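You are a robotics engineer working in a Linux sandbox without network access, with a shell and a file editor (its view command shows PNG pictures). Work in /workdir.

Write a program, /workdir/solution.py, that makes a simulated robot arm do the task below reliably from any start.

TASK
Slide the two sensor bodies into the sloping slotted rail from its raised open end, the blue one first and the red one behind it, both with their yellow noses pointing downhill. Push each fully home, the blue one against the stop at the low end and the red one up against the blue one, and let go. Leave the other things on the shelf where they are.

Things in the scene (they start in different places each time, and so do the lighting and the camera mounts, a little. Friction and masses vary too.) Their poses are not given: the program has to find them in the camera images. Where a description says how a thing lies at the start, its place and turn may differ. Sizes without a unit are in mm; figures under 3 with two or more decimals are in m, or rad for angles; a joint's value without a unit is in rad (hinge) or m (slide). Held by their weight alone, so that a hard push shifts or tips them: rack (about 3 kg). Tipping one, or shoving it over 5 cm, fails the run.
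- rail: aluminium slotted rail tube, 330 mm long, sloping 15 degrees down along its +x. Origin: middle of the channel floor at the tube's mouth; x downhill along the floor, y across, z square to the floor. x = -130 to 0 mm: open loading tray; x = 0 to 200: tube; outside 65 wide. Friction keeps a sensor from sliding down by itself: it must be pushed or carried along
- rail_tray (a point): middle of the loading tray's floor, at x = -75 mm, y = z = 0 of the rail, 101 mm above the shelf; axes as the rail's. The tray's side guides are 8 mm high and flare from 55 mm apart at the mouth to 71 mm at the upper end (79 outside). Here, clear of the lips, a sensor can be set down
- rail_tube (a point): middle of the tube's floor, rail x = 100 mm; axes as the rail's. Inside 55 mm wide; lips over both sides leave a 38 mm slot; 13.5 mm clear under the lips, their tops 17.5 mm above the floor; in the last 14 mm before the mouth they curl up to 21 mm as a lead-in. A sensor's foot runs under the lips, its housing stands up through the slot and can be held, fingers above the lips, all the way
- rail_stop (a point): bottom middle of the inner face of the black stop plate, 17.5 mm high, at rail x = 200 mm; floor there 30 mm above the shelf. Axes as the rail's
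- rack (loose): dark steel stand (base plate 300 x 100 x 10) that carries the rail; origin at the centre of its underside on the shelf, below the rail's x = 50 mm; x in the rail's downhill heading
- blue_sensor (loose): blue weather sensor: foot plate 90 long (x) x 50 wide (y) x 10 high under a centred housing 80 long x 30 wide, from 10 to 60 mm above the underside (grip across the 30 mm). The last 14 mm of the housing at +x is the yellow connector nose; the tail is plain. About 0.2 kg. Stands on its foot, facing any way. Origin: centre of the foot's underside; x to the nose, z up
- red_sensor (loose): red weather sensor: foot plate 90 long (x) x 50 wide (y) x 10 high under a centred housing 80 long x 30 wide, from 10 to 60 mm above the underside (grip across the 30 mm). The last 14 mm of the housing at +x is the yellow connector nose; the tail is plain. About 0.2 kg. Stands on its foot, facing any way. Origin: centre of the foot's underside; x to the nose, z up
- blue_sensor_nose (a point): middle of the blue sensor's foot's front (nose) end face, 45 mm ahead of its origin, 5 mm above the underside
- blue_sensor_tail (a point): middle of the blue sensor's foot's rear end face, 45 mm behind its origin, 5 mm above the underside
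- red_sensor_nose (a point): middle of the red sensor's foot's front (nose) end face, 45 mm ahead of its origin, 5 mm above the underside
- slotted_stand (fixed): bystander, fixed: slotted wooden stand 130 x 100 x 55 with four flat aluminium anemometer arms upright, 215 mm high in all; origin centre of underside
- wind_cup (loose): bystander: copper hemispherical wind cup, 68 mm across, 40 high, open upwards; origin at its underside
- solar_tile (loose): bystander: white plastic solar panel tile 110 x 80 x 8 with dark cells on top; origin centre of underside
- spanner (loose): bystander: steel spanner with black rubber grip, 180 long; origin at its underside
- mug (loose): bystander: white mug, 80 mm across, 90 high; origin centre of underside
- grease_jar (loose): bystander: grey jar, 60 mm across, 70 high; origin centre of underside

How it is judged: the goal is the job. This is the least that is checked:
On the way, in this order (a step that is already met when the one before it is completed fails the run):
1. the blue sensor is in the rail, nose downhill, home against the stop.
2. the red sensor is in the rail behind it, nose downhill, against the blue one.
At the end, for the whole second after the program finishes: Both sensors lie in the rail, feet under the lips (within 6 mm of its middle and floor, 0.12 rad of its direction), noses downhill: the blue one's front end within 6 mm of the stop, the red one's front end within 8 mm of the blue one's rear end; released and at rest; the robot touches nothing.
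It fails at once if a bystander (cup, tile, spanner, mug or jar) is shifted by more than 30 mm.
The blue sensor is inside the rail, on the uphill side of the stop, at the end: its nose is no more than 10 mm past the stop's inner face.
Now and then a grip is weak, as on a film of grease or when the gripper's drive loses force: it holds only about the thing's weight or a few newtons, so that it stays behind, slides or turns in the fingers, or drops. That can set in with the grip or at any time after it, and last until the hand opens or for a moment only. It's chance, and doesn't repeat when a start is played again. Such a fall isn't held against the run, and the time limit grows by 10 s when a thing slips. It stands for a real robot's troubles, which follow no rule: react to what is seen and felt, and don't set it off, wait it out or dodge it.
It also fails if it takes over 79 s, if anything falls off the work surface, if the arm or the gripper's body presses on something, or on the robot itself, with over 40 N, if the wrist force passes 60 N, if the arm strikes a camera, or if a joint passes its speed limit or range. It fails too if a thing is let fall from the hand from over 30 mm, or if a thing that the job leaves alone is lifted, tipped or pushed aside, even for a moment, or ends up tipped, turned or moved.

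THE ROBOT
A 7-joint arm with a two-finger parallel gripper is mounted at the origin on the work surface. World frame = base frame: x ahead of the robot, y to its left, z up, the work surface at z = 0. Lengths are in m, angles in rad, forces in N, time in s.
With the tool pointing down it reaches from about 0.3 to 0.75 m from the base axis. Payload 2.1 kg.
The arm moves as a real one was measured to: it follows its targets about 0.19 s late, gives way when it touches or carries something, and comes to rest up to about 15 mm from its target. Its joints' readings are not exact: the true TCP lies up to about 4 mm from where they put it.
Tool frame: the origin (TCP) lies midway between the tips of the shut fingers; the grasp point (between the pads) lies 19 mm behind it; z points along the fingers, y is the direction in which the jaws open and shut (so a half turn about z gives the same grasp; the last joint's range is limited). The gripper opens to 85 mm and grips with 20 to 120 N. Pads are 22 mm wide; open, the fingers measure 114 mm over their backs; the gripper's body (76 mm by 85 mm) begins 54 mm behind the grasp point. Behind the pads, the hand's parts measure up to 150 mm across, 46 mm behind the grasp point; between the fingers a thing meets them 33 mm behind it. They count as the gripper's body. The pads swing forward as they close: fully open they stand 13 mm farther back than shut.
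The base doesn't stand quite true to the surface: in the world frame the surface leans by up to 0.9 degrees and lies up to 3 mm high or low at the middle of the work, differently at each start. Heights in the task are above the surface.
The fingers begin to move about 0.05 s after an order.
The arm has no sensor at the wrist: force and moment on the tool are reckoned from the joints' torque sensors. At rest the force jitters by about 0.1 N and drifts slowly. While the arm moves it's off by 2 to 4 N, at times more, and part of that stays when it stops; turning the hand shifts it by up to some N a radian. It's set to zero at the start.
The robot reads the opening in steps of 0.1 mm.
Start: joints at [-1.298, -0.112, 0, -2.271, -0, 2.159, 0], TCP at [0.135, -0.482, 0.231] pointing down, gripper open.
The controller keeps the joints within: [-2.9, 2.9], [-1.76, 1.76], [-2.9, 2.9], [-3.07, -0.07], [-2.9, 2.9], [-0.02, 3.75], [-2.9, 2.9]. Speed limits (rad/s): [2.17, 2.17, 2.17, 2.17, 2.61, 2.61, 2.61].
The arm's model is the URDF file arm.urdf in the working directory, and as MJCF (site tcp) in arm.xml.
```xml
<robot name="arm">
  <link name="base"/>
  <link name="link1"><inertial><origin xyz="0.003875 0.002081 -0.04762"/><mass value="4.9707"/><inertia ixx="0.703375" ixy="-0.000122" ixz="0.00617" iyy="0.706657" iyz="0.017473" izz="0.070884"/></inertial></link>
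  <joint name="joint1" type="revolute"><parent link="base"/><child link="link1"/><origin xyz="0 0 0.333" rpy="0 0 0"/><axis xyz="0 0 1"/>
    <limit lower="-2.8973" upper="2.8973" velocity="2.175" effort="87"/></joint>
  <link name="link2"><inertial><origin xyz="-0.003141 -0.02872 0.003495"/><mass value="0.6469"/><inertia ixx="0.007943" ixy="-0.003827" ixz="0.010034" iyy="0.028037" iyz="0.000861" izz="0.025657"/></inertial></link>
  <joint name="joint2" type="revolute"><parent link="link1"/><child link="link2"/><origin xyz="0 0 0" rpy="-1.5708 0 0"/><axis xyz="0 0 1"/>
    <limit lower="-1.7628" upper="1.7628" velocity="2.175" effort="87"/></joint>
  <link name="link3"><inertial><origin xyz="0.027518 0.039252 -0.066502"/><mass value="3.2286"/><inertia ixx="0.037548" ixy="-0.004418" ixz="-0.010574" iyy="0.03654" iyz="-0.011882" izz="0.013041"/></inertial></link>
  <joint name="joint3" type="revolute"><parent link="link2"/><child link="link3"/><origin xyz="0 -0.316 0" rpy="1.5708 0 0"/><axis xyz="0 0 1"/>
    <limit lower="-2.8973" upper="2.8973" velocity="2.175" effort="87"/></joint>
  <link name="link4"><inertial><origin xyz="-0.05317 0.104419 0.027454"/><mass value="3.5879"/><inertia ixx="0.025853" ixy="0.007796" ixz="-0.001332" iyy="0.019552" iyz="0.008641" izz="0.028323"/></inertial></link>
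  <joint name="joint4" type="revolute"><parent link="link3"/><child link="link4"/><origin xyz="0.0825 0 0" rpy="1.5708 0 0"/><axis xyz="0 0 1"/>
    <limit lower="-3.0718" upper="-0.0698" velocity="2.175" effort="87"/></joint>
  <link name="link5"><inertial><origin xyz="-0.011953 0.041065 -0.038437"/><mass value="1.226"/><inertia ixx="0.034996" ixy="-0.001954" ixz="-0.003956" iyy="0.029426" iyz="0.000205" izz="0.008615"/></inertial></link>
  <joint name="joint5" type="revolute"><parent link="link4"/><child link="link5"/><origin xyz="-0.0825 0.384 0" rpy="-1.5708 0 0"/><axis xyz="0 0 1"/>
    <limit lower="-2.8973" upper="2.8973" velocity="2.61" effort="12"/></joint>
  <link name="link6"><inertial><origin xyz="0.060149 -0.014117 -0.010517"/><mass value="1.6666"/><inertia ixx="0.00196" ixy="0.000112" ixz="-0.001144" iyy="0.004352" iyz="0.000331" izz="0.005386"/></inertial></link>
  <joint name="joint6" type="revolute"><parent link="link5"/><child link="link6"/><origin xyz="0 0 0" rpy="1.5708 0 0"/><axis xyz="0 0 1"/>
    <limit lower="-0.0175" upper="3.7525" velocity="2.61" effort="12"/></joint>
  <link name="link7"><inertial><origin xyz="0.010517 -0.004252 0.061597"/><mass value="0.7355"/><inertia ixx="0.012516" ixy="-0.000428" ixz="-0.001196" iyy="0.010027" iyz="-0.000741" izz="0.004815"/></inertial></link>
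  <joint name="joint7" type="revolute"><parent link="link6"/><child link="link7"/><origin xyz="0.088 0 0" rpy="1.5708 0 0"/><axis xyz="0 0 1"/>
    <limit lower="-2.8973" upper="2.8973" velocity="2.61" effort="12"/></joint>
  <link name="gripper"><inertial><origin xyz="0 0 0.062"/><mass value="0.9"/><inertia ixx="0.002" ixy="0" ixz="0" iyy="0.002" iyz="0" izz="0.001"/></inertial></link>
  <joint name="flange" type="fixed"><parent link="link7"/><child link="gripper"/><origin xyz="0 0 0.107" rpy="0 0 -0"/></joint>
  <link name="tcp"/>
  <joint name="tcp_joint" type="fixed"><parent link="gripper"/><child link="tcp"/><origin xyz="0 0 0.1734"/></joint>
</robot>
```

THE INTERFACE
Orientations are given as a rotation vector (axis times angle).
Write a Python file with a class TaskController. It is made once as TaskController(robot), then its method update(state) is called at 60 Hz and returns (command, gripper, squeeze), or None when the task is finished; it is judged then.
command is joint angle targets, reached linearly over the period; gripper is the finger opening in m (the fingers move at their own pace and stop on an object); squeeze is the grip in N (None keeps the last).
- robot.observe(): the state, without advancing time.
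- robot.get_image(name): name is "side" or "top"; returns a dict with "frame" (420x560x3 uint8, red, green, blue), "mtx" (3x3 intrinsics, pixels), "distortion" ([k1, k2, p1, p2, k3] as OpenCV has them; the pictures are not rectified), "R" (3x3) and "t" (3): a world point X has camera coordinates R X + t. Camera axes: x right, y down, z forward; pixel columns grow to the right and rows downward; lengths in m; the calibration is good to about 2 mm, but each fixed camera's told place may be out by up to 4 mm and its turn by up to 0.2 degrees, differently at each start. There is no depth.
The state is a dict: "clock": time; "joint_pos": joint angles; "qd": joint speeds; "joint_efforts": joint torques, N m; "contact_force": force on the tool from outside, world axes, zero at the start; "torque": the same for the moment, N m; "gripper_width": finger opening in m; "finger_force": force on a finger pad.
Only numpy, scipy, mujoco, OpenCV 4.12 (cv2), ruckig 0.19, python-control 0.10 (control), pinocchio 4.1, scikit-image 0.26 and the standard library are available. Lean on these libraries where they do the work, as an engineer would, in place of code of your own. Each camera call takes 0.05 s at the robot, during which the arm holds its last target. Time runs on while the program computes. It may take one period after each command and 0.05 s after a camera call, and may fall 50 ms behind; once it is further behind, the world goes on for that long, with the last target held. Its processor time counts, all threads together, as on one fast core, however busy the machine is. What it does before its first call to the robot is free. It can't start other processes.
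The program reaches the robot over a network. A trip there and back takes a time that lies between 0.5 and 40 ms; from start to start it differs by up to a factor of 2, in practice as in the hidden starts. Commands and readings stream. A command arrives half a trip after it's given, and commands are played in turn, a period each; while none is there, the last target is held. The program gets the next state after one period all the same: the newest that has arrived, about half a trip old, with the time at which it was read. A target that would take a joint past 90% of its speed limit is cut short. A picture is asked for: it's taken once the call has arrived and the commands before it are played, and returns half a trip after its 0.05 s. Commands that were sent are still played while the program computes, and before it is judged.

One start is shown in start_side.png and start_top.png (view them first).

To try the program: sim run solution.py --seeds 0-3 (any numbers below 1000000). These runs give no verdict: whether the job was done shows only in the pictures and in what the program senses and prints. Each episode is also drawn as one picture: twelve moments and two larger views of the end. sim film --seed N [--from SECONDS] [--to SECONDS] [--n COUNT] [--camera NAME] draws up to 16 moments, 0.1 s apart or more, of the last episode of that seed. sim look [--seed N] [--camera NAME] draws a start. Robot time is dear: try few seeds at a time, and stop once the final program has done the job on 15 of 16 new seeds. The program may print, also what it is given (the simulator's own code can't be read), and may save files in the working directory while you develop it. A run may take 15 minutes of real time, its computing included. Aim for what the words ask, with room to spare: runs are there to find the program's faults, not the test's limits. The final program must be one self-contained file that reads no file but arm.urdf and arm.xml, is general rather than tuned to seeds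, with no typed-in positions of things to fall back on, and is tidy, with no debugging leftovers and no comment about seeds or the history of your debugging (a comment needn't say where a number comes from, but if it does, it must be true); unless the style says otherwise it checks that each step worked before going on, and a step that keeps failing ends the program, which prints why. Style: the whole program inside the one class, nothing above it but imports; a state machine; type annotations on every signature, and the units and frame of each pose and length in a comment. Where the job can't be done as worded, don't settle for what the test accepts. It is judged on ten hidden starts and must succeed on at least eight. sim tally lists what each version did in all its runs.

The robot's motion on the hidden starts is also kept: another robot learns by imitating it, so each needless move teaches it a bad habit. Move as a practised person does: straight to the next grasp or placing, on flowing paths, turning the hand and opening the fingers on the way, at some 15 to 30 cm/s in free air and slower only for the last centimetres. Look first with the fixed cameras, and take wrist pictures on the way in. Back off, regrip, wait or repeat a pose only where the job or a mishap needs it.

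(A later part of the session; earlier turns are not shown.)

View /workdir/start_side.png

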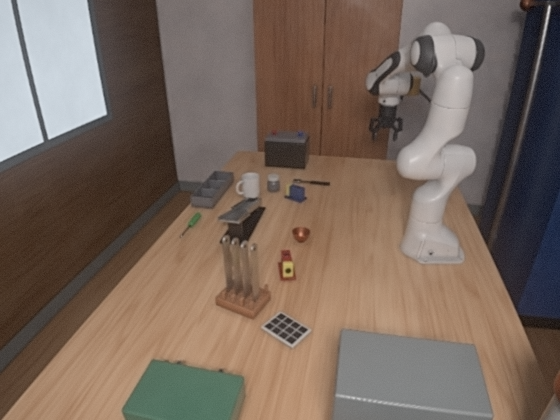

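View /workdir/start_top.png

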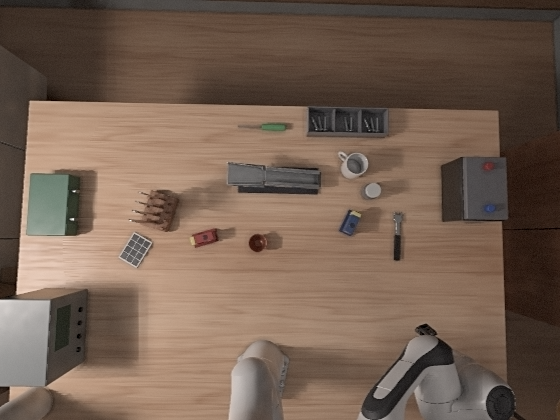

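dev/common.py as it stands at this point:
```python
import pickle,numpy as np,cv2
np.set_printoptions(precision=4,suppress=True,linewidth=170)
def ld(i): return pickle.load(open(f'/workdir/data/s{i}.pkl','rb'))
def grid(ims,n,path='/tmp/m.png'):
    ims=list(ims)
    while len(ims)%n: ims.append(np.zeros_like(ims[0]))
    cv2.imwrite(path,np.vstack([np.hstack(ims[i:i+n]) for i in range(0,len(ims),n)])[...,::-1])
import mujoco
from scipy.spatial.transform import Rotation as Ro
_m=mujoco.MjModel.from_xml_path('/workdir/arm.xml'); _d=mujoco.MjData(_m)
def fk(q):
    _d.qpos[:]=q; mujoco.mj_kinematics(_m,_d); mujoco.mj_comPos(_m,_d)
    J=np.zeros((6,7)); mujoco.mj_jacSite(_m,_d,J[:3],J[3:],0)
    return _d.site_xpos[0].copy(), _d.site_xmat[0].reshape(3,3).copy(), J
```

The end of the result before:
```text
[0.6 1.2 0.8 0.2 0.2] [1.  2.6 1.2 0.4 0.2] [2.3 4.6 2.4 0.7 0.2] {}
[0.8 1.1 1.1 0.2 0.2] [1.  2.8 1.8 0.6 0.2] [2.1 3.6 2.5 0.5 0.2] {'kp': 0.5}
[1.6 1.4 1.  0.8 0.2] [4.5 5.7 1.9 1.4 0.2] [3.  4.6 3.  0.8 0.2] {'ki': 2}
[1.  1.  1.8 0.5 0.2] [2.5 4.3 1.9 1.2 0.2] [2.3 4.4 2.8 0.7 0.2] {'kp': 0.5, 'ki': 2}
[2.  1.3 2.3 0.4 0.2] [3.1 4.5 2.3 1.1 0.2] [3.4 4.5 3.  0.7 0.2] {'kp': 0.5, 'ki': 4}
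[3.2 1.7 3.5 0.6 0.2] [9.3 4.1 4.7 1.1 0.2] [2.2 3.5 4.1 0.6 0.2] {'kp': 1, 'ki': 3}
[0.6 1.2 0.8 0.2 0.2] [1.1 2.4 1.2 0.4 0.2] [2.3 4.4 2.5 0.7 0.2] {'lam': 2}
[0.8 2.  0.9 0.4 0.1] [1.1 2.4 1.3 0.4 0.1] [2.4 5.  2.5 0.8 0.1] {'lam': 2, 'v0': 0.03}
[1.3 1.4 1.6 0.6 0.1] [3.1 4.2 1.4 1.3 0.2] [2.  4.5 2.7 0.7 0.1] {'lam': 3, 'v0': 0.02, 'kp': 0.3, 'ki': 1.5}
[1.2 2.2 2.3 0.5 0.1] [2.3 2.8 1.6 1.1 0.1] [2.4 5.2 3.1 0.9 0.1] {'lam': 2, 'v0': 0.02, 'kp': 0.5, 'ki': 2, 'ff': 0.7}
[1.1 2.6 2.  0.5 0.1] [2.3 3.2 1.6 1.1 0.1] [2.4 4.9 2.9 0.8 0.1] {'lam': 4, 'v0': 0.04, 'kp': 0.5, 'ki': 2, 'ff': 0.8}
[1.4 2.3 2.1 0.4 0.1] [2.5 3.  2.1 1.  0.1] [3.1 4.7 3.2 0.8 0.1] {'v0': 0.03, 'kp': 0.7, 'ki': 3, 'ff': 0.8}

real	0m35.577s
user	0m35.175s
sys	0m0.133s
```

```bash
cd /workdir; cat > solution.py <<'E'
from collections import deque
from types import SimpleNamespace
from typing import Any, Callable, Generator, Optional, Sequence

import cv2
import mujoco
import numpy as np
from scipy import ndimage, optimize, signal
from scipy.spatial.transform import Rotation


class TaskController:
    """Slides the blue and then the red sensor down the slotted rail.

    A state machine; each state is a generator that yields once per control period and returns
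    the name of the next state:

        survey -> reach -> grasp -> carry -> place -> slide -> release -> reach (next) / inspect

    `inspect` looks at both sensors afresh and either finishes or sends the arm back to the first
    one that is not home. Every mishap leads there, by `set_down` if a sensor is still in the hand.

    Units are m, rad, s and N. Frames:
      world   the robot's base frame
      rack    middle of the base plate's underside; x in the downhill heading, z up
      rail    middle of the floor at the tube's mouth; x downhill, z square to the floor
      sensor  middle of the foot's underside; x to the nose, z up
    A "pose" is a 4x4 matrix, in the world frame unless stated. A "hand" is the TCP's
    (x, y, z, yaw, pitch, roll) in the world frame, with the fingers down at zero pitch and roll.
    """

    DT = 1 / 60  # s
    ORDER = ("blue", "red")
    MAX_MISHAPS = 4  # per sensor

    # Geometry
    SLOPE = np.radians(15)  # rad
    STOP_X = 0.200  # m, rail frame: the stop's inner face
    FOOT_LENGTH = 0.090  # m, along the sensor's x
    HOUSING_WIDTH = 0.030  # m, along the sensor's y
    GRIP_HEIGHT = 0.031  # m, sensor frame: the TCP's z, with the fingertips well above the lips
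    HOVER = 0.050  # m, rail frame: the foot's z on arriving over the tray
    TRAVEL_Z = 0.175  # m above the surface: at this TCP height all is cleared but the stand
    HOME_TOLERANCE = 0.004  # m, along the rail's x
    BOX_FACES = np.array([[0, 1, 3, 2], [4, 6, 7, 5], [0, 4, 5, 1],
                          [2, 3, 7, 6], [0, 2, 6, 4], [1, 5, 7, 3]])
    CELL = 0.008  # m, world frame: pitch of the plan-view search grid

    # Motion
    FAST, SLIDE, GENTLE, CREEP = 0.28, 0.13, 0.07, 0.035  # m/s
    TURN_RATE = 1.6  # rad/s
    OPENING = 0.058  # m between the pads
    SQUEEZE = 70.0  # N
    SENSOR_WEIGHT = 2.0  # N

    # The arm's own servo, fitted to logged motion: a spring and damper on each joint and on the
    # flange (world frame: 3 translations, 3 rotations), dry friction in the joints, and a delay.
    JOINT_SPRING = np.array([40.0, 30, 50, 25, 35, 25, 10])  # N m/rad
    JOINT_DAMPER = np.array([4.0, 6, 5, 5, 3, 2, 1])  # N m s/rad
    FLANGE_SPRING = np.array([400.0, 400, 400, 15, 15, 15])  # N/m, N m/rad
    FLANGE_DAMPER = np.array([37.0, 37, 37, 2, 2, 2])  # N s/m, N m s/rad
    JOINT_FRICTION = np.array([0.7, 0.95, 0.65, 0.9, 0.9, 0.8, 0.35])  # N m
    DELAY = 0.11  # s

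    def __init__(self, robot: Any) -> None:
        cv2.setNumThreads(1)
        self.robot = robot
        self.model = mujoco.MjModel.from_xml_path("arm.xml")
        self.data = mujoco.MjData(self.model)
        # World (x, y) of the plan-view cells, m, and which of them the arm can reach.
        self.grid = np.dstack(np.meshgrid(np.arange(0.1, 0.9, self.CELL),
                                          np.arange(-0.65, 0.65, self.CELL), indexing="ij"))
        self.in_reach = np.abs(np.linalg.norm(self.grid, axis=2) - 0.53) < 0.26
        self.rail_in_rack = self._pose(  # pose of the rail in the rack frame
            [-0.05 * np.cos(self.SLOPE), 0, 0.03 + self.STOP_X * np.sin(self.SLOPE)], 0, self.SLOPE)

        # What is known of the scene.
        self.camera_shift = {"top": np.zeros(3), "side": np.zeros(3)}  # m, world frame
        self.rack = np.eye(4)  # pose
        self.stand = np.zeros(2)  # m, world (x, y) of the slotted stand's middle
        self.sensors: dict[str, np.ndarray] = {}  # poses as last seen
        self.seen_home: set[str] = set()

        # The job in hand.
        self.colour = self.ORDER[0]
        self.mishaps = dict.fromkeys(self.ORDER, 0)
        self.facing = 1  # +1 if the tool's x points to the sensor's nose, -1 if to its tail
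        self.aim = np.zeros(3)  # m, rail frame: held sensor as seen, less where the joints put it
        self.opening = self.OPENING
        self.loaded = False  # the hand bears a sensor's weight
        self.compliant = False  # in contact: position errors are not fought

        # The reference motion: its present value and its coming steps, one row per period.
        self.now = robot.observe()
        self.q_ref = np.array(self.now["joint_pos"])
        self.qd_ref = np.zeros(7)
        self.hand = self._hand_of(self._tcp(self.q_ref))
        self.plan = np.zeros((0, 6))
        self.plan_tail = 0  # periods at the plan's end that the next move may overlap
        self.friction = np.zeros(7)  # N m being fed forward
        self.history = deque([(self.now["clock"], self.q_ref, self.hand)], maxlen=30)
        self.force = np.zeros(3)  # N, world frame, smoothed

        self.states = {
            "survey": self._survey, "reach": self._reach, "grasp": self._grasp,
            "carry": self._carry, "place": self._place, "slide": self._slide,
            "release": self._release, "set_down": self._set_down, "inspect": self._inspect,
        }
        self.state = "survey"
        self.running = self._survey()

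    def update(self, state: dict[str, Any]) -> Optional[tuple[np.ndarray, float, float]]:
        self.now = state
        self.force += 0.4 * (state["contact_force"] - self.force)
        while self.state in self.states:
            try:
                next(self.running)
                return self._servo(), self.opening, self.SQUEEZE
            except StopIteration as end:
                self.state = end.value
                if self.state in self.states:
                    self.running = self.states[self.state]()
        return None

    # ------------------------------------------------------------------ states

    def _survey(self) -> Generator[None, None, str]:
        """Finds the rail, the stand and both sensors before the arm moves."""
        top, side = self._look("top"), self._look("side")
        rack = self._find_rack(top)
        if rack is None:
            return self._give_up("the rail cannot be found")
        self._reconcile(top, side, rack)
        brown = np.clip(top.wood / np.maximum(top.light, 0.3) - 1.1, 0, 0.5)
        self.stand = self._find_rectangle(top, brown, 0.03, 0.135, 0.105)[:2]
        for colour in self.ORDER:
            found = self._find_sensor(colour, top)
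            if found is None:
                return self._give_up(f"the {colour} sensor cannot be found")
            self.sensors[colour] = found
        yield
        return "reach"

    def _reach(self) -> Generator[None, None, str]:
        """Brings the open fingers down around the sensor's housing."""
        sensor = self.sensors[self.colour]
        grip = self._choose_grip(sensor)
        up = np.r_[sensor[:3, 2], 0, 0, 0]
        above = grip + up * max(self.rack[2, 3] + self.TRAVEL_Z - grip[2], 0.06)
        self.opening = self.OPENING
        self._move([*self._route(above), (grip + 0.025 * up, 0.22), (grip, 0.09)], 0.6)
        while len(self.plan) > 3:
            if np.linalg.norm(self.force) > 20:
                self._halt()
                return self._mishap("the hand met something on its way", "inspect")
            yield
        return "grasp"

    def _grasp(self) -> Generator[None, None, str]:
        """Closes the fingers and checks that they hold the housing."""
        self.opening, self.compliant = 0.0, True
        started = self.now["clock"]
        yield
        while self.now["clock"] < started + 0.8 and self.now["finger_force"] < 0.7 * self.SQUEEZE:
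            yield
        if not self._holding() or self.now["finger_force"] < 0.5 * self.SQUEEZE:
            return self._mishap("the grip did not take", "inspect")
        return "slide" if self._in_channel(self.sensors[self.colour]) else "carry"

    def _carry(self) -> Generator[None, None, str]:
        """Lifts the sensor and takes it over the tray, turning it nose downhill on the way."""
        self.loaded, self.compliant, self.aim = True, False, np.zeros(3)
        hover = self._hand_in_rail(self._landing_x(), self.HOVER)
        lifted = self._goal()
        lifted[2] = hover[2]
        self._move([(lifted, 0.22)], 0.6)
        self._move(self._route(hover), 0.6)
        while len(self.plan) > 12:
            if not self._holding():
                self._halt()
                return self._mishap("it slipped out of the fingers", "inspect")
            yield
        return "place"

    def _place(self) -> Generator[None, None, str]:
        """Lowers the sensor between the tray's guides, correcting the aim by the side camera."""
        self._move([(self._hand_in_rail(self._landing_x(), -0.002), self.GENTLE)], 0.4, overlap=12)
        while len(self.plan) > 50:
            yield
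        seen = self._measure_held()
        if seen is not None:
            self.aim, turned = seen
            self._nudge(-self._rail()[:3, :3] @ self.aim, 0.3)
            if abs(turned) > np.radians(6) or np.linalg.norm(self.aim) > 0.016:
                return self._mishap("it has shifted in the fingers", "set_down")
        while len(self.plan) > 8:
            if not self._holding():
                self._halt()
                return self._mishap("it slipped out of the fingers", "inspect")
            yield
        return "slide"

    def _slide(self) -> Generator[None, None, str]:
        """Pushes the sensor down the rail until it is felt to stop."""
        self.compliant = True
        home = self._home_x(self.colour)
        start = self._goal()
        x = self._rail_point(start[:3])[0]
        downhill = np.r_[self._rail()[:3, 0], 0, 0, 0]
        stages = [(-0.030, self.GENTLE), (home - 0.015, self.SLIDE), (home + 0.028, self.CREEP)]
        self._move([(start + (to - x) * downhill, speed) for to, speed in stages if to > x], 0.3,
                   overlap=8)
        track: deque[float] = deque(maxlen=10)
        free_force = self.force
        while len(self.plan):
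            yield
            x = self._rail_point(self._tcp(self.now["joint_pos"])[:3, 3])[0]
            track.append(x)
            lag = self._rail_point(self._due()[1][:3])[0] - x
            resistance = (free_force - self.force) @ downhill[:3]
            stalled = len(track) == track.maxlen and x - track[0] < 0.001 and lag > 0.005
            if not self._holding():
                self._halt()
                return self._mishap("it stayed behind in the rail", "inspect")
            if (stalled and resistance > 3) or resistance > 12:
                self._halt()
                if x > home - 0.015:
                    return "release"
                return self._mishap("it jammed on its way down the rail", "inspect")
        return self._mishap("it was not felt to reach its stop", "inspect")

    def _release(self) -> Generator[None, None, str]:
        """Lets go of the sensor and goes on to the next."""
        if not (yield from self._let_go()):
            return self._give_up("the fingers do not open")
        if self.colour == self.ORDER[-1]:
            return "inspect"
        self.colour = self.ORDER[self.ORDER.index(self.colour) + 1]
        return "reach"

    def _set_down(self) -> Generator[None, None, str]:
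        """Lowers the held sensor until it touches the tray, so that it can be let go."""
        self._halt()
        self._move([(self._hand_in_rail(self._landing_x(), -0.008), self.CREEP)], 0.3)
        free_force = self.force.copy()
        while len(self.plan) and self._holding() and (self.force - free_force)[2] < 5:
            yield
        self._halt()
        return "inspect"

    def _inspect(self) -> Generator[None, None, str]:
        """Withdraws from the top camera's view and decides what is left to do."""
        if not (yield from self._let_go()):
            return self._give_up("the fingers do not open")
        away = self._goal()
        radius = np.linalg.norm(away[:2])
        away[:2] *= max(min(radius - 0.18, 0.42), 0.30) / radius
        away[4:] = 0
        self._move(self._route(away), 0.6)
        while len(self.plan):
            yield
        top = self._look("top")
        for colour in self.ORDER:
            found = self._find_sensor(colour, top)
            if found is None:
                return self._give_up(f"the {colour} sensor is not to be seen standing in reach")
            self.sensors[colour] = found
        for colour in self.ORDER:
            if not self._is_home(colour):
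                self.colour = colour
                if self.mishaps[colour] >= self.MAX_MISHAPS:
                    return self._give_up(f"the {colour} sensor keeps failing to go home")
                return "reach"
        print("Both sensors are home.")
        return "done"

    def _mishap(self, reason: str, next_state: str) -> str:
        self.mishaps[self.colour] += 1
        print(f"{self.now['clock']:.1f} s, {self.colour} sensor: {reason}.")
        return next_state

    def _give_up(self, reason: str) -> str:
        print(f"Giving up: {reason}.")
        return "failed"

    def _let_go(self) -> Generator[None, None, bool]:
        """Opens the fingers and starts to lift them clear; tells whether they opened."""
        self.opening, self.loaded = self.OPENING, False
        deadline = self.now["clock"] + 1.5
        while self.now["gripper_width"] < self.HOUSING_WIDTH + 0.008:
            if self.now["clock"] > deadline:
                return False
            yield
        self.compliant = False
        hand = self._goal()
        rise = self.rack[2, 3] + self.TRAVEL_Z + 0.01 - hand[2]
        if rise > 0.005:
            self._move([(hand + [0, 0, rise, 0, 0, 0], 0.22)], 0.6)
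        return True

    def _holding(self) -> bool:
        return abs(self.now["gripper_width"] - self.HOUSING_WIDTH) < 0.005

    # ------------------------------------------------------------------ task geometry

    @staticmethod
    def _pose(point: Sequence[float], yaw: float = 0, pitch: float = 0,
              roll: float = 0) -> np.ndarray:
        pose = np.eye(4)
        pose[:3, :3] = Rotation.from_euler("ZYX", [yaw, pitch, roll]).as_matrix()
        pose[:3, 3] = point
        return pose

    @staticmethod
    def _apply(pose: np.ndarray, points: np.ndarray) -> np.ndarray:
        return points @ pose[:3, :3].T + pose[:3, 3]

    @staticmethod
    def _hand_of(tcp: np.ndarray) -> np.ndarray:
        """The hand vector of a TCP pose."""
        return np.r_[tcp[:3, 3], Rotation.from_matrix(tcp[:3, :3] * [1, -1, -1]).as_euler("ZYX")]

    def _rail(self) -> np.ndarray:
        """The rail's pose."""
        return self.rack @ self.rail_in_rack

    def _rail_point(self, point: np.ndarray) -> np.ndarray:
        """A world point in the rail frame, m."""
        return self._apply(np.linalg.inv(self._rail()), point)

    def _home_x(self, colour: str) -> float:
        """Rail x of a sensor's origin when it is home, m."""
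        return self.STOP_X - (self.ORDER.index(colour) + 0.5) * self.FOOT_LENGTH

    def _landing_x(self) -> float:
        """Rail x, m, to lower a sensor at: far up, where the tray is wide, if the stand allows."""
        room = np.linalg.norm(self._apply(self._rail(), np.array([-0.1, 0, 0]))[:2] - self.stand)
        return float(np.interp(room, [0.09, 0.12], [-0.08, -0.1]))

    def _in_channel(self, sensor: np.ndarray) -> bool:
        """Whether a sensor lies on the rail's floor, nose downhill, ready to be pushed."""
        local = np.linalg.inv(self._rail()) @ sensor
        x, y, z = local[:3, 3]
        return -0.11 < x < self.STOP_X and abs(y) < 0.006 and abs(z) < 0.008 and local[0, 0] > 0.99

    def _is_home(self, colour: str) -> bool:
        sensor = self.sensors[colour]
        short = self._home_x(colour) - self._rail_point(sensor[:3, 3])[0]
        return self._in_channel(sensor) and short < self.HOME_TOLERANCE

    def _hand_on(self, sensor: np.ndarray, facing: int) -> np.ndarray:
        """The hand that holds a sensor at the given pose, with the last joint within a half turn."""
        hand = self._hand_of(sensor @ self._pose([0, 0, self.GRIP_HEIGHT], np.pi * (facing < 0), 0, np.pi))
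        hand[3] += 2 * np.pi * np.round(self._wrist_angle(hand) / (2 * np.pi))
        return hand

    def _hand_in_rail(self, x: float, z: float) -> np.ndarray:
        """The hand that puts the held sensor's origin at (x, 0, z) of the rail frame, m."""
        return self._hand_on(self._rail() @ self._pose([x, 0, z] - self.aim), self.facing)

    @staticmethod
    def _wrist_angle(hand: np.ndarray) -> float:
        """Roughly the last joint's angle for a hand, rad."""
        return np.arctan2(hand[1], hand[0]) - hand[3]

    def _choose_grip(self, sensor: np.ndarray) -> np.ndarray:
        """Picks the one of the two grips that needs less turning, and returns its hand."""
        def cost(facing: int) -> float:
            grip, tray = self._hand_on(sensor, facing), self._hand_on(self._rail(), facing)
            turning = abs(grip[3] - self._goal()[3]) + abs(tray[3] - grip[3])
            return turning + 100 * max(abs(self._wrist_angle(grip)) - 2.6, 0)

        self.facing = min((1, -1), key=cost)
        return self._hand_on(sensor, self.facing)

    def _route(self, target: np.ndarray) -> list[tuple[np.ndarray, float]]:
        """Legs to a hand, bowed sideways as far as the stand and the robot's own base require."""
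        start = self._goal()
        share = np.linspace(0, 1, 21)[:, None]
        line = start + share * (target - start)
        across = np.r_[start[1] - target[1], target[0] - start[0], 0, 0, 0, 0]

        def cost(path: np.ndarray) -> float:
            to_stand = np.linalg.norm(path[:, :2] - self.stand, axis=1)
            to_base = np.linalg.norm(path[:, :2], axis=1)
            intrusion = np.maximum(0.17 - to_stand, 0) ** 2 + np.maximum(0.38 - to_base, 0) ** 2
            return np.linalg.norm(np.diff(path[:, :3], axis=0), axis=1).sum() + 150 * intrusion.mean()

        bows = (line + 4 * share * (1 - share) * bow * across for bow in np.linspace(-0.4, 0.4, 33))
        return [(hand, self.FAST) for hand in min(bows, key=cost)[1:]]

    # ------------------------------------------------------------------ motion

    def _goal(self) -> np.ndarray:
        """The hand at which the present plan ends."""
        return self.hand + self.plan.sum(axis=0)

    def _move(self, legs: list[tuple[np.ndarray, float]], blend: float,
              overlap: Optional[int] = None) -> None:
        """Adds straight legs (hand, m/s) to the plan, with their corners rounded over `blend` s."""
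        hands = np.array([self._goal()] + [hand for hand, _ in legs])
        steps = np.diff(hands, axis=0)
        spans = np.maximum(np.linalg.norm(steps[:, :3], axis=1) / [speed for _, speed in legs],
                           np.abs(steps[:, 3:]).max(axis=1) / self.TURN_RATE)
        times = np.r_[0, np.cumsum(spans)]
        ticks = np.arange(0, times[-1] + 1.5 * self.DT, self.DT)
        path = np.column_stack([np.interp(ticks, times, column) for column in hands.T])
        window = signal.windows.hann(round(blend / self.DT) + 2)[1:-1, None]
        overlap = min(self.plan_tail, len(window)) if overlap is None else overlap
        self._superpose(signal.convolve(np.diff(path, axis=0), window / window.sum(), method="direct"),
                        max(len(self.plan) - overlap, 0))
        self.plan_tail = len(window)

    def _nudge(self, shift: np.ndarray, duration: float) -> None:
        """Shifts the rest of the plan by a world vector, m, starting now."""
        window = signal.windows.hann(round(duration / self.DT) + 2)[1:-1, None]
        self._superpose(window / window.sum() * np.r_[shift, 0, 0, 0], 0)

    def _superpose(self, steps: np.ndarray, first: int) -> None:
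        missing = max(first + len(steps) - len(self.plan), 0)
        self.plan = np.pad(self.plan, ((0, missing), (0, 0)))
        self.plan[first:first + len(steps)] += steps

    def _halt(self) -> None:
        """Drops the plan and brakes smoothly; in contact, also stops pressing."""
        self.plan = self.plan[:1] * np.linspace(1, 0, 3 if self.compliant else 12)[:, None]
        self.plan_tail = 0
        if self.compliant:
            self._nudge(self._tcp(self.now["joint_pos"])[:3, 3] - self._goal()[:3], 0.3)

    def _tcp(self, q: np.ndarray) -> np.ndarray:
        """The TCP's pose at joint angles q; leaves the model in that posture."""
        self.data.qpos[:] = q
        mujoco.mj_fwdPosition(self.model, self.data)
        pose = np.eye(4)
        pose[:3, :3], pose[:3, 3] = self.data.site_xmat[0].reshape(3, 3), self.data.site_xpos[0]
        return pose

    def _due(self) -> tuple[np.ndarray, np.ndarray]:
        """The reference joint angles and hand that the delayed arm should have reached by now."""
        clocks = [entry[0] for entry in self.history]
        rows = np.array([np.r_[q, hand] for _, q, hand in self.history])
        due = np.array([np.interp(self.now["clock"] - self.DELAY, clocks, c) for c in rows.T])
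        return due[:7], due[7:]

    def _servo(self) -> np.ndarray:
        """Advances the plan one period and returns the joint targets that make the arm follow it."""
        if len(self.plan):
            self.hand, self.plan = self.hand + self.plan[0], self.plan[1:]
        wanted = self._pose(self.hand[:3], *self.hand[3:5], self.hand[5] + np.pi)
        q, jac, flange_jac = self.q_ref, np.zeros((6, 7)), np.zeros((6, 7))
        for _ in range(2):
            tcp = self._tcp(q)
            mujoco.mj_jacSite(self.model, self.data, jac[:3], jac[3:], 0)
            turn = Rotation.from_matrix(wanted[:3, :3] @ tcp[:3, :3].T).as_rotvec()
            elbow_up = -0.02 * q[2] * np.eye(7)[2]
            twist = np.r_[wanted[:3, 3] - tcp[:3, 3], turn] - jac @ elbow_up
            q = q + elbow_up + np.linalg.lstsq(jac, twist, rcond=1e-3)[0]
        qd = (q - self.q_ref) / self.DT
        qdd = np.clip((qd - self.qd_ref) / self.DT, -8, 8)
        self.q_ref, self.qd_ref = q, qd
        self.history.append((self.now["clock"], q, self.hand))

        # The servo is a soft spring: offset its target by the torque that the motion needs.
        mujoco.mj_jacBody(self.model, self.data, flange_jac[:3], flange_jac[3:],
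                          self.model.body("gripper").id)
        spring = np.diag(self.JOINT_SPRING) + flange_jac.T * self.FLANGE_SPRING @ flange_jac
        damper = np.diag(self.JOINT_DAMPER) + flange_jac.T * self.FLANGE_DAMPER @ flange_jac
        error = self._due()[0] - self.now["joint_pos"]
        if self.compliant:
            error = np.zeros(7)
        sliding = np.tanh((qd + 2 * error) / 0.012)
        self.friction += 0.4 * (0.9 * self.JOINT_FRICTION * sliding - self.friction)
        torque = np.zeros(7)
        mujoco.mj_mulM(self.model, self.data, torque, qdd)
        torque += damper @ qd + self.friction + self.loaded * self.SENSOR_WEIGHT * jac[2]
        return q + np.linalg.solve(spring, torque) + 0.4 * np.clip(error, -0.03, 0.03)

    # ------------------------------------------------------------------ vision

    def _look(self, camera: str) -> SimpleNamespace:
        """Takes a picture and splits it into three maps, scaled to the bare wooden surface.

        light  brightness
        wood   colourfulness along the wood's hue: zero on metal, negative on blue
        paint  colourfulness across it: zero on wood, shadow and metal alike, positive on both
               sensors' bodies, negative on their yellow noses
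        """
        image = self.robot.get_image(camera)
        self.now = self.robot.observe()
        rotation = np.array(image["R"])
        view = SimpleNamespace(  # eye: the camera's place in the world frame, m
            rotation=rotation, eye=self.camera_shift[camera] - rotation.T @ image["t"],
            matrix=np.array(image["mtx"]), distortion=np.array(image["distortion"], float))
        frame = image["frame"].astype(np.float32)
        light = cv2.cvtColor(frame, cv2.COLOR_RGB2GRAY)
        a, b = frame[..., 0] - frame[..., 1], frame[..., 1] - frame[..., 2]
        surface = np.pad(self.grid[self.in_reach][::23], ((0, 0), (0, 1)))
        cols, rows = np.clip(self._project(view, surface), 0, np.array(light.shape[::-1]) - 1).astype(int).T
        light0, a0, b0 = (np.median(channel[rows, cols]) for channel in (light, a, b))
        view.light = light / light0
        view.wood = (a * a0 + b * b0) / (a0 * a0 + b0 * b0)
        view.paint = (a * b0 - b * a0) / (a0 * a0 + b0 * b0)
        return view

    @staticmethod
    def _project(view: SimpleNamespace, points: np.ndarray) -> np.ndarray:
        """Pixel (column, row) of world points, m."""
        local = (points.reshape(-1, 3) - view.eye) @ view.rotation.T
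        pixels = cv2.projectPoints(local, np.zeros(3), np.zeros(3), view.matrix, view.distortion)[0]
        return pixels.reshape(*points.shape[:-1], 2)

    def _plan_view(self, view: SimpleNamespace, image: np.ndarray, height: float) -> np.ndarray:
        """Resamples a map onto the search grid, laid at a world z, m."""
        points = np.dstack([self.grid, np.full(self.in_reach.shape, height)])
        return cv2.remap(image, self._project(view, points).astype(np.float32), None, cv2.INTER_LINEAR)

    def _find_rectangle(self, view: SimpleNamespace, image: np.ndarray, height: float,
                        length: float, width: float) -> np.ndarray:
        """World (x, y, yaw) of the length x width patch, m, that stands out most in a map."""
        half = int(length / 2 / self.CELL) + 6
        x, y = np.mgrid[-half:half + 1, -half:half + 1] * self.CELL
        plan = np.pad(self._plan_view(view, image, height), half)
        matches = []
        for yaw in np.linspace(0, np.pi, 36, endpoint=False):
            outside = np.maximum(np.abs(x * np.cos(yaw) + y * np.sin(yaw)) - length / 2,
                                 np.abs(y * np.cos(yaw) - x * np.sin(yaw)) - width / 2) / self.CELL
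            patch = np.clip(0.5 - outside, 0, 1)
            border = np.clip(2.5 - outside, 0, 1) - patch
            template = (patch / patch.sum() - border / border.sum()).astype(np.float32)
            score = cv2.matchTemplate(plan, template, cv2.TM_CCORR)[self.in_reach]
            matches.append((score.max(), *self.grid[self.in_reach][score.argmax()], yaw))
        return np.array(max(matches)[1:])

    @staticmethod
    def _box(x: Sequence[float], y: Sequence[float], z: Sequence[float]) -> np.ndarray:
        """The corners, m, of a box whose spans are given in mm."""
        return np.array([[a, b, c] for a in sorted(x) for b in sorted(y) for c in sorted(z)]) / 1000

    def _window(self, view: SimpleNamespace, points: np.ndarray) -> tuple[slice, slice]:
        """The picture's rows and columns around some world points."""
        pixels = self._project(view, points).reshape(-1, 2)
        size = np.array(view.light.shape[::-1])
        low = np.clip(pixels.min(axis=0) - 7, 0, size - 8).astype(int)
        high = np.clip(pixels.max(axis=0) + 8, low + 8, size).astype(int)
        return slice(low[1], high[1]), slice(low[0], high[0])

    def _render(self, view: SimpleNamespace, boxes: np.ndarray,
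                window: tuple[slice, slice]) -> np.ndarray:
        """How much of each pixel each box's three near faces cover, blurred as the camera blurs.

        `boxes` holds world corners, m, the farthest box first.
        """
        rows, cols = np.mgrid[window]
        quads = self._project(view, boxes)[:, self.BOX_FACES]
        edges = np.roll(quads, -1, axis=2) - quads
        inward = edges[..., ::-1] * [1, -1]
        area = (inward * quads).sum(axis=(2, 3)).reshape(-1, 3, 2)
        near = np.arange(len(boxes))[:, None], area.argmin(axis=2) + [0, 2, 4]
        inward = inward[near] / (np.linalg.norm(inward[near], axis=3, keepdims=True) + 1e-9)
        lines = np.concatenate([inward, 0.5 - (inward * quads[near]).sum(axis=3, keepdims=True)], 3)
        pixels = np.array([cols.ravel(), rows.ravel(), np.ones(rows.size)], np.float32)
        inside = np.clip(lines.reshape(-1, 3).astype(np.float32) @ pixels, 0, 1).reshape(-1, 3, 4, rows.size)
        cover = np.maximum(inside[:, :, :2] + inside[:, :, 2:] - 1, 0).prod(axis=2)
        cover[area.min(axis=2) >= 0] = 0
        unhidden = np.ones(rows.size, np.float32)
        for faces in cover[::-1]:
            left = np.maximum(1 - faces.sum(axis=0), 0)
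            faces *= unhidden
            unhidden *= left
        return cv2.GaussianBlur(cover.reshape(-1, *rows.shape).transpose(1, 2, 0).copy(), (0, 0), 1.3)

    @staticmethod
    def _minimise(residual: Callable[[np.ndarray], np.ndarray], steps: Sequence[float],
                  noise: float) -> np.ndarray:
        """Robust least squares from zero; `steps` shift the picture by a part of a pixel each."""
        steps = np.array(steps)
        fit = optimize.least_squares(
            lambda u: residual((u - 100) * steps), np.full(len(steps), 100.0), diff_step=0.003,
            loss="soft_l1", f_scale=noise, xtol=5e-4, ftol=1e-4, max_nfev=12)
        return (fit.x - 100) * steps

    def _fit_rack(self, view: SimpleNamespace, guess: np.ndarray) -> tuple[np.ndarray, float]:
        """Refines the rack's pose on its edges; also returns the share of them that it explains."""
        near = np.sign(self._apply(np.linalg.inv(guess), view.eye)[1]) or 1.0
        parts = [self._box((200, 206), (-32.5, 32.5), (-4, 17.5)),  # rail frame: stop
                 self._box((0, 200), (-32.5, 32.5), (-4, 0)),  # tube floor
                 self._box((-130, 0), (-39.5, 39.5), (-4, 0))]  # tray floor
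        for side in (-near, near):
            guide = self._box((-130, 0), (27.5 * side, 31.5 * side), (0, 8))
            guide[:4, 1] += 0.008 * side
            parts += [self._box((0, 200), (19 * side, 32.5 * side), (0, 17.5)), guide]
        boxes = np.array([self._box((-150, 150), (-50, 50), (0, 10)),  # rack frame: base plate
                          self._box((-120, -95), (-23, 23), (10, 94)),  # post
                          *self._apply(self.rail_in_rack, np.array(parts))])
        window = self._window(view, self._apply(guess, boxes))

        def edges(image: np.ndarray) -> np.ndarray:
            return (image - cv2.blur(image, (7, 7))).reshape(-1, image.shape[2])

        def placed(shift: np.ndarray) -> np.ndarray:
            return guess @ self._pose([*shift[:2], 0], shift[2])

        def residual(shift: np.ndarray) -> np.ndarray:
            faces = edges(self._render(view, self._apply(placed(shift), boxes), window))
            shades = np.linalg.solve(faces.T @ faces + 0.05 * np.eye(faces.shape[1]), faces.T @ seen)
            return (seen - faces @ shades).ravel()

        seen = edges(np.dstack([cv2.GaussianBlur(view.light[window], (0, 0), 1.1), view.wood[window]]))
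        shift = self._minimise(residual, [0.001, 0.001, 0.008], 0.05)
        return placed(shift), 1 - np.sum(residual(shift) ** 2) / np.sum(seen ** 2)

    def _find_rack(self, top: SimpleNamespace) -> Optional[np.ndarray]:
        """The rack's pose as the top camera sees it."""
        grey = np.clip(2.5 * (0.65 - top.wood / np.maximum(top.light, 0.4)), 0, 1)
        x, y, yaw = self._find_rectangle(top, grey, 0.05, 0.335, 0.1)
        off_middle = self._pose([0.02, 0, 0])  # the tray overhangs the base plate
        fits = [self._fit_rack(top, self._pose([x, y, 0], yaw - turn) @ off_middle) for turn in (0, np.pi)]
        rack, explained = max(fits, key=lambda fit: fit[1])
        return rack if explained > 0.35 else None

    def _reconcile(self, top: SimpleNamespace, side: SimpleNamespace, rack: np.ndarray) -> None:
        """Triangulates the tray and shifts both cameras so that they agree on where it is."""
        tray = self._apply(self.rail_in_rack, np.array([-0.05, 0, 0]))  # m, rack frame
        seen = [self._apply(pose, tray) for pose in (rack, self._fit_rack(side, rack)[0])]
        weight = np.diag([0, 0, 2.0])  # the surface's height is known better than the cameras' aim
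        moment = weight @ seen[0]
        for view, point in zip((top, side), seen):
            ray = (point - view.eye) / np.linalg.norm(point - view.eye)
            across = np.eye(3) - np.outer(ray, ray)
            weight, moment = weight + across, moment + across @ point
        agreed = np.linalg.solve(weight, moment)
        self.camera_shift = {"top": agreed - seen[0], "side": agreed - seen[1]}
        top.eye = top.eye + self.camera_shift["top"]
        self.rack = self._pose(self.camera_shift["top"]) @ rack

    def _fit_sensor(self, view: SimpleNamespace, placed: Callable[[np.ndarray], np.ndarray],
                    steps: Sequence[float], held: bool = False) -> tuple[np.ndarray, float]:
        """Fits the parameters of a sensor's pose `placed` to the paint map.

        Also returns the share of the map that is explained.
        """
        guess = placed(np.zeros(len(steps)))
        eye = self._apply(np.linalg.inv(guess), view.eye)  # m, sensor frame
        foot = self._box((-45, 45), (-25, 25), (0, 10)), 1
        body = self._box((-40, 26), (-15, 15), (10, 60)), 1
        nose = self._box((26, 40), (-15, 15), (10, 60)), -1
        parts = [body, nose] if eye[0] > 0.026 else [nose, body]
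        parts = [foot, *parts] if eye[2] > 0.01 else [*parts, foot]
        boxes = np.array([box for box, _ in parts])
        tints = np.repeat([tint for _, tint in parts], 3)
        alike = np.equal.outer(tints, tints)
        evenness = 1.5 * (1.001 * np.eye(9) - alike / alike.sum(axis=1))
        covers = np.zeros((0, 8, 3))
        if held:
            side = np.sign(eye[1]) or 1.0
            covers = self._apply(guess, np.array([self._box((-11, 11), (15 * side, 25 * side), (32, 90))]))
        window = self._window(view, self._apply(guess, boxes))
        seen = view.paint[window].ravel()

        def residual(values: np.ndarray) -> np.ndarray:
            scene = np.concatenate([self._apply(placed(values), boxes), covers])
            faces = self._render(view, scene, window)[..., :9].reshape(-1, 9)
            shades = np.linalg.solve(faces.T @ faces + evenness, faces.T @ seen)
            return seen - faces @ (np.maximum(shades * tints, 0) * tints)

        values = self._minimise(residual, steps, 0.1)
        return values, 1 - np.sum(residual(values) ** 2) / np.sum(seen ** 2)

    def _find_sensor(self, colour: str, top: SimpleNamespace) -> Optional[np.ndarray]:
        """The pose of a sensor that stands on the surface or on the rail's floor."""
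        height = self.rack[2, 3] + 0.05
        paint, wood = np.moveaxis(self._plan_view(top, np.dstack([top.paint, top.wood]), height), 2, 0)
        if colour == "blue":
            body = np.minimum(paint, -wood)
        else:
            body = np.minimum(paint, wood) - 0.5 * np.maximum(wood - 1.6 * paint, 0)
        body, nose = np.clip(body, 1e-6, 1), cv2.blur(np.maximum(-paint, 1e-6), (3, 3))
        score = np.minimum(cv2.blur(body, (5, 5)), 2 * ndimage.maximum_filter(nose, 11)) * self.in_reach
        near = np.linalg.norm(self.grid - self.grid.reshape(-1, 2)[score.argmax()], axis=2) < 0.06
        middle = np.average(self.grid[near], axis=0, weights=body[near] ** 2)
        heading = np.average(self.grid[near], axis=0, weights=nose[near] ** 3) - middle
        ray = np.r_[middle, height] - top.eye
        support = self._pose([0, 0, self.rack[2, 3]])
        for floor in (self._rail(),):
            inverse = np.linalg.inv(floor)
            eye, direction = self._apply(inverse, top.eye), inverse[:3, :3] @ ray
            x, y, _ = eye + direction * (0.05 - eye[2]) / direction[2]
            if -0.13 < x < self.STOP_X and abs(y) < 0.035:
                support = floor
        inverse = np.linalg.inv(support)
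        eye, direction = self._apply(inverse, top.eye), inverse[:3, :3] @ ray
        x, y, _ = eye + direction * (0.045 - eye[2]) / direction[2]
        nose_way = inverse[:3, :3] @ np.r_[heading, 0]
        yaw = 0 if support[2, 2] < 0.99 else np.arctan2(nose_way[1], nose_way[0])
        guess = support @ self._pose([x, y, 0], yaw) @ self._pose([0.007, 0, 0])

        def placed(shift: np.ndarray) -> np.ndarray:
            return guess @ self._pose([*shift[:2], 0], shift[2])

        shift, explained = self._fit_sensor(top, placed, [0.001, 0.001, 0.03])
        return placed(shift) if explained > 0.3 else None

    def _measure_held(self) -> Optional[tuple[np.ndarray, float]]:
        """How the held sensor is seen to differ from where the joints put it.

        Returns its shift in the rail frame, m, and its turn about the jaws' axis, rad.
        """
        side = self._look("side")
        q = self.now["joint_pos"] - 0.05 * self.now["qd"]
        tool = self._tcp(q) @ self._pose([0, 0, 0], np.pi * (self.facing < 0), 0, np.pi)
        pads = tool @ self._pose([0, 0, 0.015])

        def placed(values: np.ndarray) -> np.ndarray:
            return pads @ self._pose([0, *values[:2]], 0, values[2]) @ self._pose([0, 0, -0.015 - self.GRIP_HEIGHT])

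        values, explained = self._fit_sensor(side, placed, [0.001, 0.001, 0.03], held=True)
        return (np.r_[0, values[:2]], values[2]) if explained > 0.5 else None
E
cat > dev/wrap.py <<'E'
import pickle, hashlib, time, numpy as np
_ns={}
exec(compile(open('/workdir/solution.py').read(),'solution.py','exec'),_ns)
Base=_ns['TaskController']
class Spy:
    def __init__(s,r): s.r=r; s.ims=[]; s.c=None
    def observe(s): return s.r.observe()
    def get_image(s,n):
        a=s.c.now['clock']; im=s.r.get_image(n); s.ims.append(dict(name=n,im=im,t0=a,s=s.r.observe(),state=s.c.state,colour=s.c.colour,facing=s.c.facing)); return im
class TaskController(Base):
    def __init__(s,r):
        s.spy=Spy(r); s.spy.c=s; s.log=[]; s.last=None; s.line=[]; super().__init__(s.spy)
    def _measure_held(s,*a):
        t=time.process_time(); r=super()._measure_held(*a); print('held',s.colour,None if r is None else (np.round(r[0]*1e3,1),round(np.degrees(r[1]),1)),round(time.process_time()-t,3)); return r
    def hook(s,st): pass
    def update(s,st):
        t=time.process_time(); out=super().update(st)
        if s.state!=s.last: s.line.append(f"{s.state}@{st['clock']:.1f}"); s.last=s.state
        s.log.append(dict(s=st,out=out,state=s.state,colour=s.colour,hand=s.hand.copy(),q=s.q_ref.copy(),rail=s._rail(),cpu=time.process_time()-t,aim=s.aim.copy()))
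        if out is None or len(s.log)%300==0:
            h=hashlib.md5(np.array(s.spy.ims[0]['im']['t']).tobytes()).hexdigest()[:6]
            pickle.dump(dict(log=s.log,ims=s.spy.ims,shift=s.camera_shift,stand=s.stand,rack=s.rack,sensors=s.sensors),open(f'/workdir/data/run_{h}.pkl','wb')) if out is None else None
            if out is None:
                print(h,' '.join(s.line))
                for c,T in s.sensors.items(): print(c,np.round((s._rail_point(T[:3,3])-[s._home_x(c),0,0])*1e3,1),end=' ')
        return out
E
cat > dev/off.py <<'E'
from common import *
import sys,os,time; os.chdir('/workdir'); sys.path.insert(0,'/workdir'); sys.dont_write_bytecode=True
from solution import TaskController as TC
class Fake:
    def __init__(s,d): s.d=d
    def observe(s): return s.d['s']
    def get_image(s,n): return s.d[n]
def draw(c,v,frame,S,roi,k=5,col=(0,255,0)):
    a,b,e,f=roi; im=cv2.resize(frame[b:f,a:e],None,fx=k,fy=k,interpolation=cv2.INTER_CUBIC)
    for s in S:
        uv=(c._project(v,s)-[a,b]+.5)*k-.5
        for F in c.BOX_FACES:
            Q=uv[F];E=np.roll(Q,-1,0)-Q
            if (Q[:,0]*E[:,1]-Q[:,1]*E[:,0]).sum()<0: cv2.polylines(im,[(Q*16).astype(np.int32)],True,col,1,cv2.LINE_AA,4)
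    return im
SB=np.array([TC._box((-45,45),(-25,25),(0,10)),TC._box((-40,40),(-15,15),(10,60))])
if __name__=='__main__':
    out=[]
    for i in range(24):
        d=ld(i); c=TC(Fake(d)); t=time.process_time(); c.update(d['s']); t=time.process_time()-t
        tr=c._apply(c._rail(),np.array([-.1,0,0]))
        print(i,c.state,round(t,2),(c.camera_shift['top']*1e3).round(1),(c.camera_shift['side']*1e3).round(1),c.stand,'tray',np.linalg.norm(tr[:2]-c.stand).round(3),[np.linalg.norm(T[:2,3]-c.stand).round(3) for T in c.sensors.values()])
        v=c._look('top'); out.append(draw(c,v,d['top']['frame'],[c._apply(c._pose([*c.stand,0]),c._box((-4,4),(-4,4),(0,215)))]+[c._apply(T,b) for T in c.sensors.values() for b in SB[:1]],(100,130,400,290),1))
    grid(out,6)
E
cd dev; OMP_NUM_THREADS=1 python3 off.py
```

View /tmp/m.png

```text
0 survey 0.63 [-2.3  0.3 -0.8] [ 4.4 -5.1 -0.8] [0.612 0.334] tray 0.204 [np.float64(0.58), np.float64(0.25)]
1 survey 0.46 [-0.5 -0.3  0.1] [0.3 0.7 0.1] [0.556 0.478] tray 0.249 [np.float64(0.699), np.float64(0.283)]
2 survey 0.45 [-0.   0.4 -0.4] [ 0.6 -2.1 -0.4] [0.436 0.318] tray 0.262 [np.float64(0.514), np.float64(0.031)]
3 survey 0.33 [ 1.7  0.7 -0.2] [-1.3 -1.4 -0.2] [0.476 0.046] tray 0.197 [np.float64(0.338), np.float64(0.081)]
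4 survey 0.45 [ 0.   0.9 -0.8] [ 1.6 -4.6 -0.8] [0.548 0.19 ] tray 0.12 [np.float64(0.36), np.float64(0.028)]
5 survey 0.33 [ 0.5 -0.1  0.2] [-0.8  1.   0.2] [0.572 0.47 ] tray 0.408 [np.float64(0.273), np.float64(0.704)]
6 survey 0.55 [-0.1 -0.8  0.6] [-0.8  3.9  0.6] [0.644 0.326] tray 0.221 [np.float64(0.263), np.float64(0.716)]
7 survey 0.38 [1.7 0.2 0.3] [-2.4  1.7  0.3] [0.476 0.19 ] tray 0.188 [np.float64(0.456), np.float64(0.026)]
8 survey 0.39 [-0.6 -0.5  0.2] [0.2 1.3 0.2] [0.54  0.438] tray 0.27 [np.float64(0.296), np.float64(0.788)]
9 survey 0.33 [-1.3  2.3 -2.5] [  5.4 -16.9  -2.5] [ 0.34  -0.346] tray 0.43 [np.float64(0.669), np.float64(0.011)]
10 survey 0.48 [ 3.   1.2 -0.4] [-2.6 -1.9 -0.4] [ 0.404 -0.026] tray 0.299 [np.float64(0.153), np.float64(0.239)]
11 survey 0.54 [ 5.4  2.6 -0.9] [-4.2 -4.7 -0.9] [0.564 0.446] tray 0.268 [np.float64(0.13), np.float64(0.704)]
12 survey 0.56 [ 2.7 -0.5  1. ] [-4.7  5.7  1. ] [0.484 0.222] tray 0.149 [np.float64(0.495), np.float64(0.023)]
13 survey 0.49 [-4.  -1.2  0. ] [ 4.4 -0.3  0. ] [0.428 0.366] tray 0.291 [np.float64(0.471), np.float64(0.018)]
14 survey 0.39 [1.8 0.5 0. ] [-2.   0.2  0. ] [ 0.492 -0.178] tray 0.318 [np.float64(0.356), np.float64(0.017)]
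15 survey 0.48 [-1.  -0.  -0.2] [ 1.4 -1.1 -0.2] [ 0.444 -0.058] tray 0.242 [np.float64(0.352), np.float64(0.017)]
16 survey 0.43 [2.8 0.2 0.4] [-3.7  2.6  0.4] [0.532 0.35 ] tray 0.231 [np.float64(0.576), np.float64(0.188)]
17 survey 0.48 [ 1.4 -0.3  0.6] [-2.6  3.8  0.6] [ 0.364 -0.338] tray 0.484 [np.float64(0.606), np.float64(0.004)]
18 survey 0.49 [-1.  -0.6  0.3] [0.5 1.5 0.3] [0.604 0.366] tray 0.202 [np.float64(0.219), np.float64(0.674)]
19 survey 0.5 [ 0.8 -1.   1.1] [-3.2  6.7  1.1] [ 0.452 -0.298] tray 0.469 [np.float64(0.635), np.float64(0.016)]
20 survey 0.43 [ 2.2  1.1 -0.5] [-1.3 -2.8 -0.5] [ 0.484 -0.354] tray 0.475 [np.float64(0.428), np.float64(0.023)]
21 survey 0.58 [-5.3 -0.6 -0.6] [ 6.5 -3.4 -0.6] [ 0.38 -0.25] tray 0.476 [np.float64(0.519), np.float64(0.015)]
22 survey 0.47 [ 0.4  1.1 -0.9] [ 1.5 -5.5 -0.9] [0.596 0.422] tray 0.296 [np.float64(0.119), np.float64(0.588)]
23 survey 0.52 [-2.2  0.1 -0.5] [ 3.4 -3.2 -0.5] [ 0.468 -0.042] tray 0.314 [np.float64(0.146), np.float64(0.284)]
```

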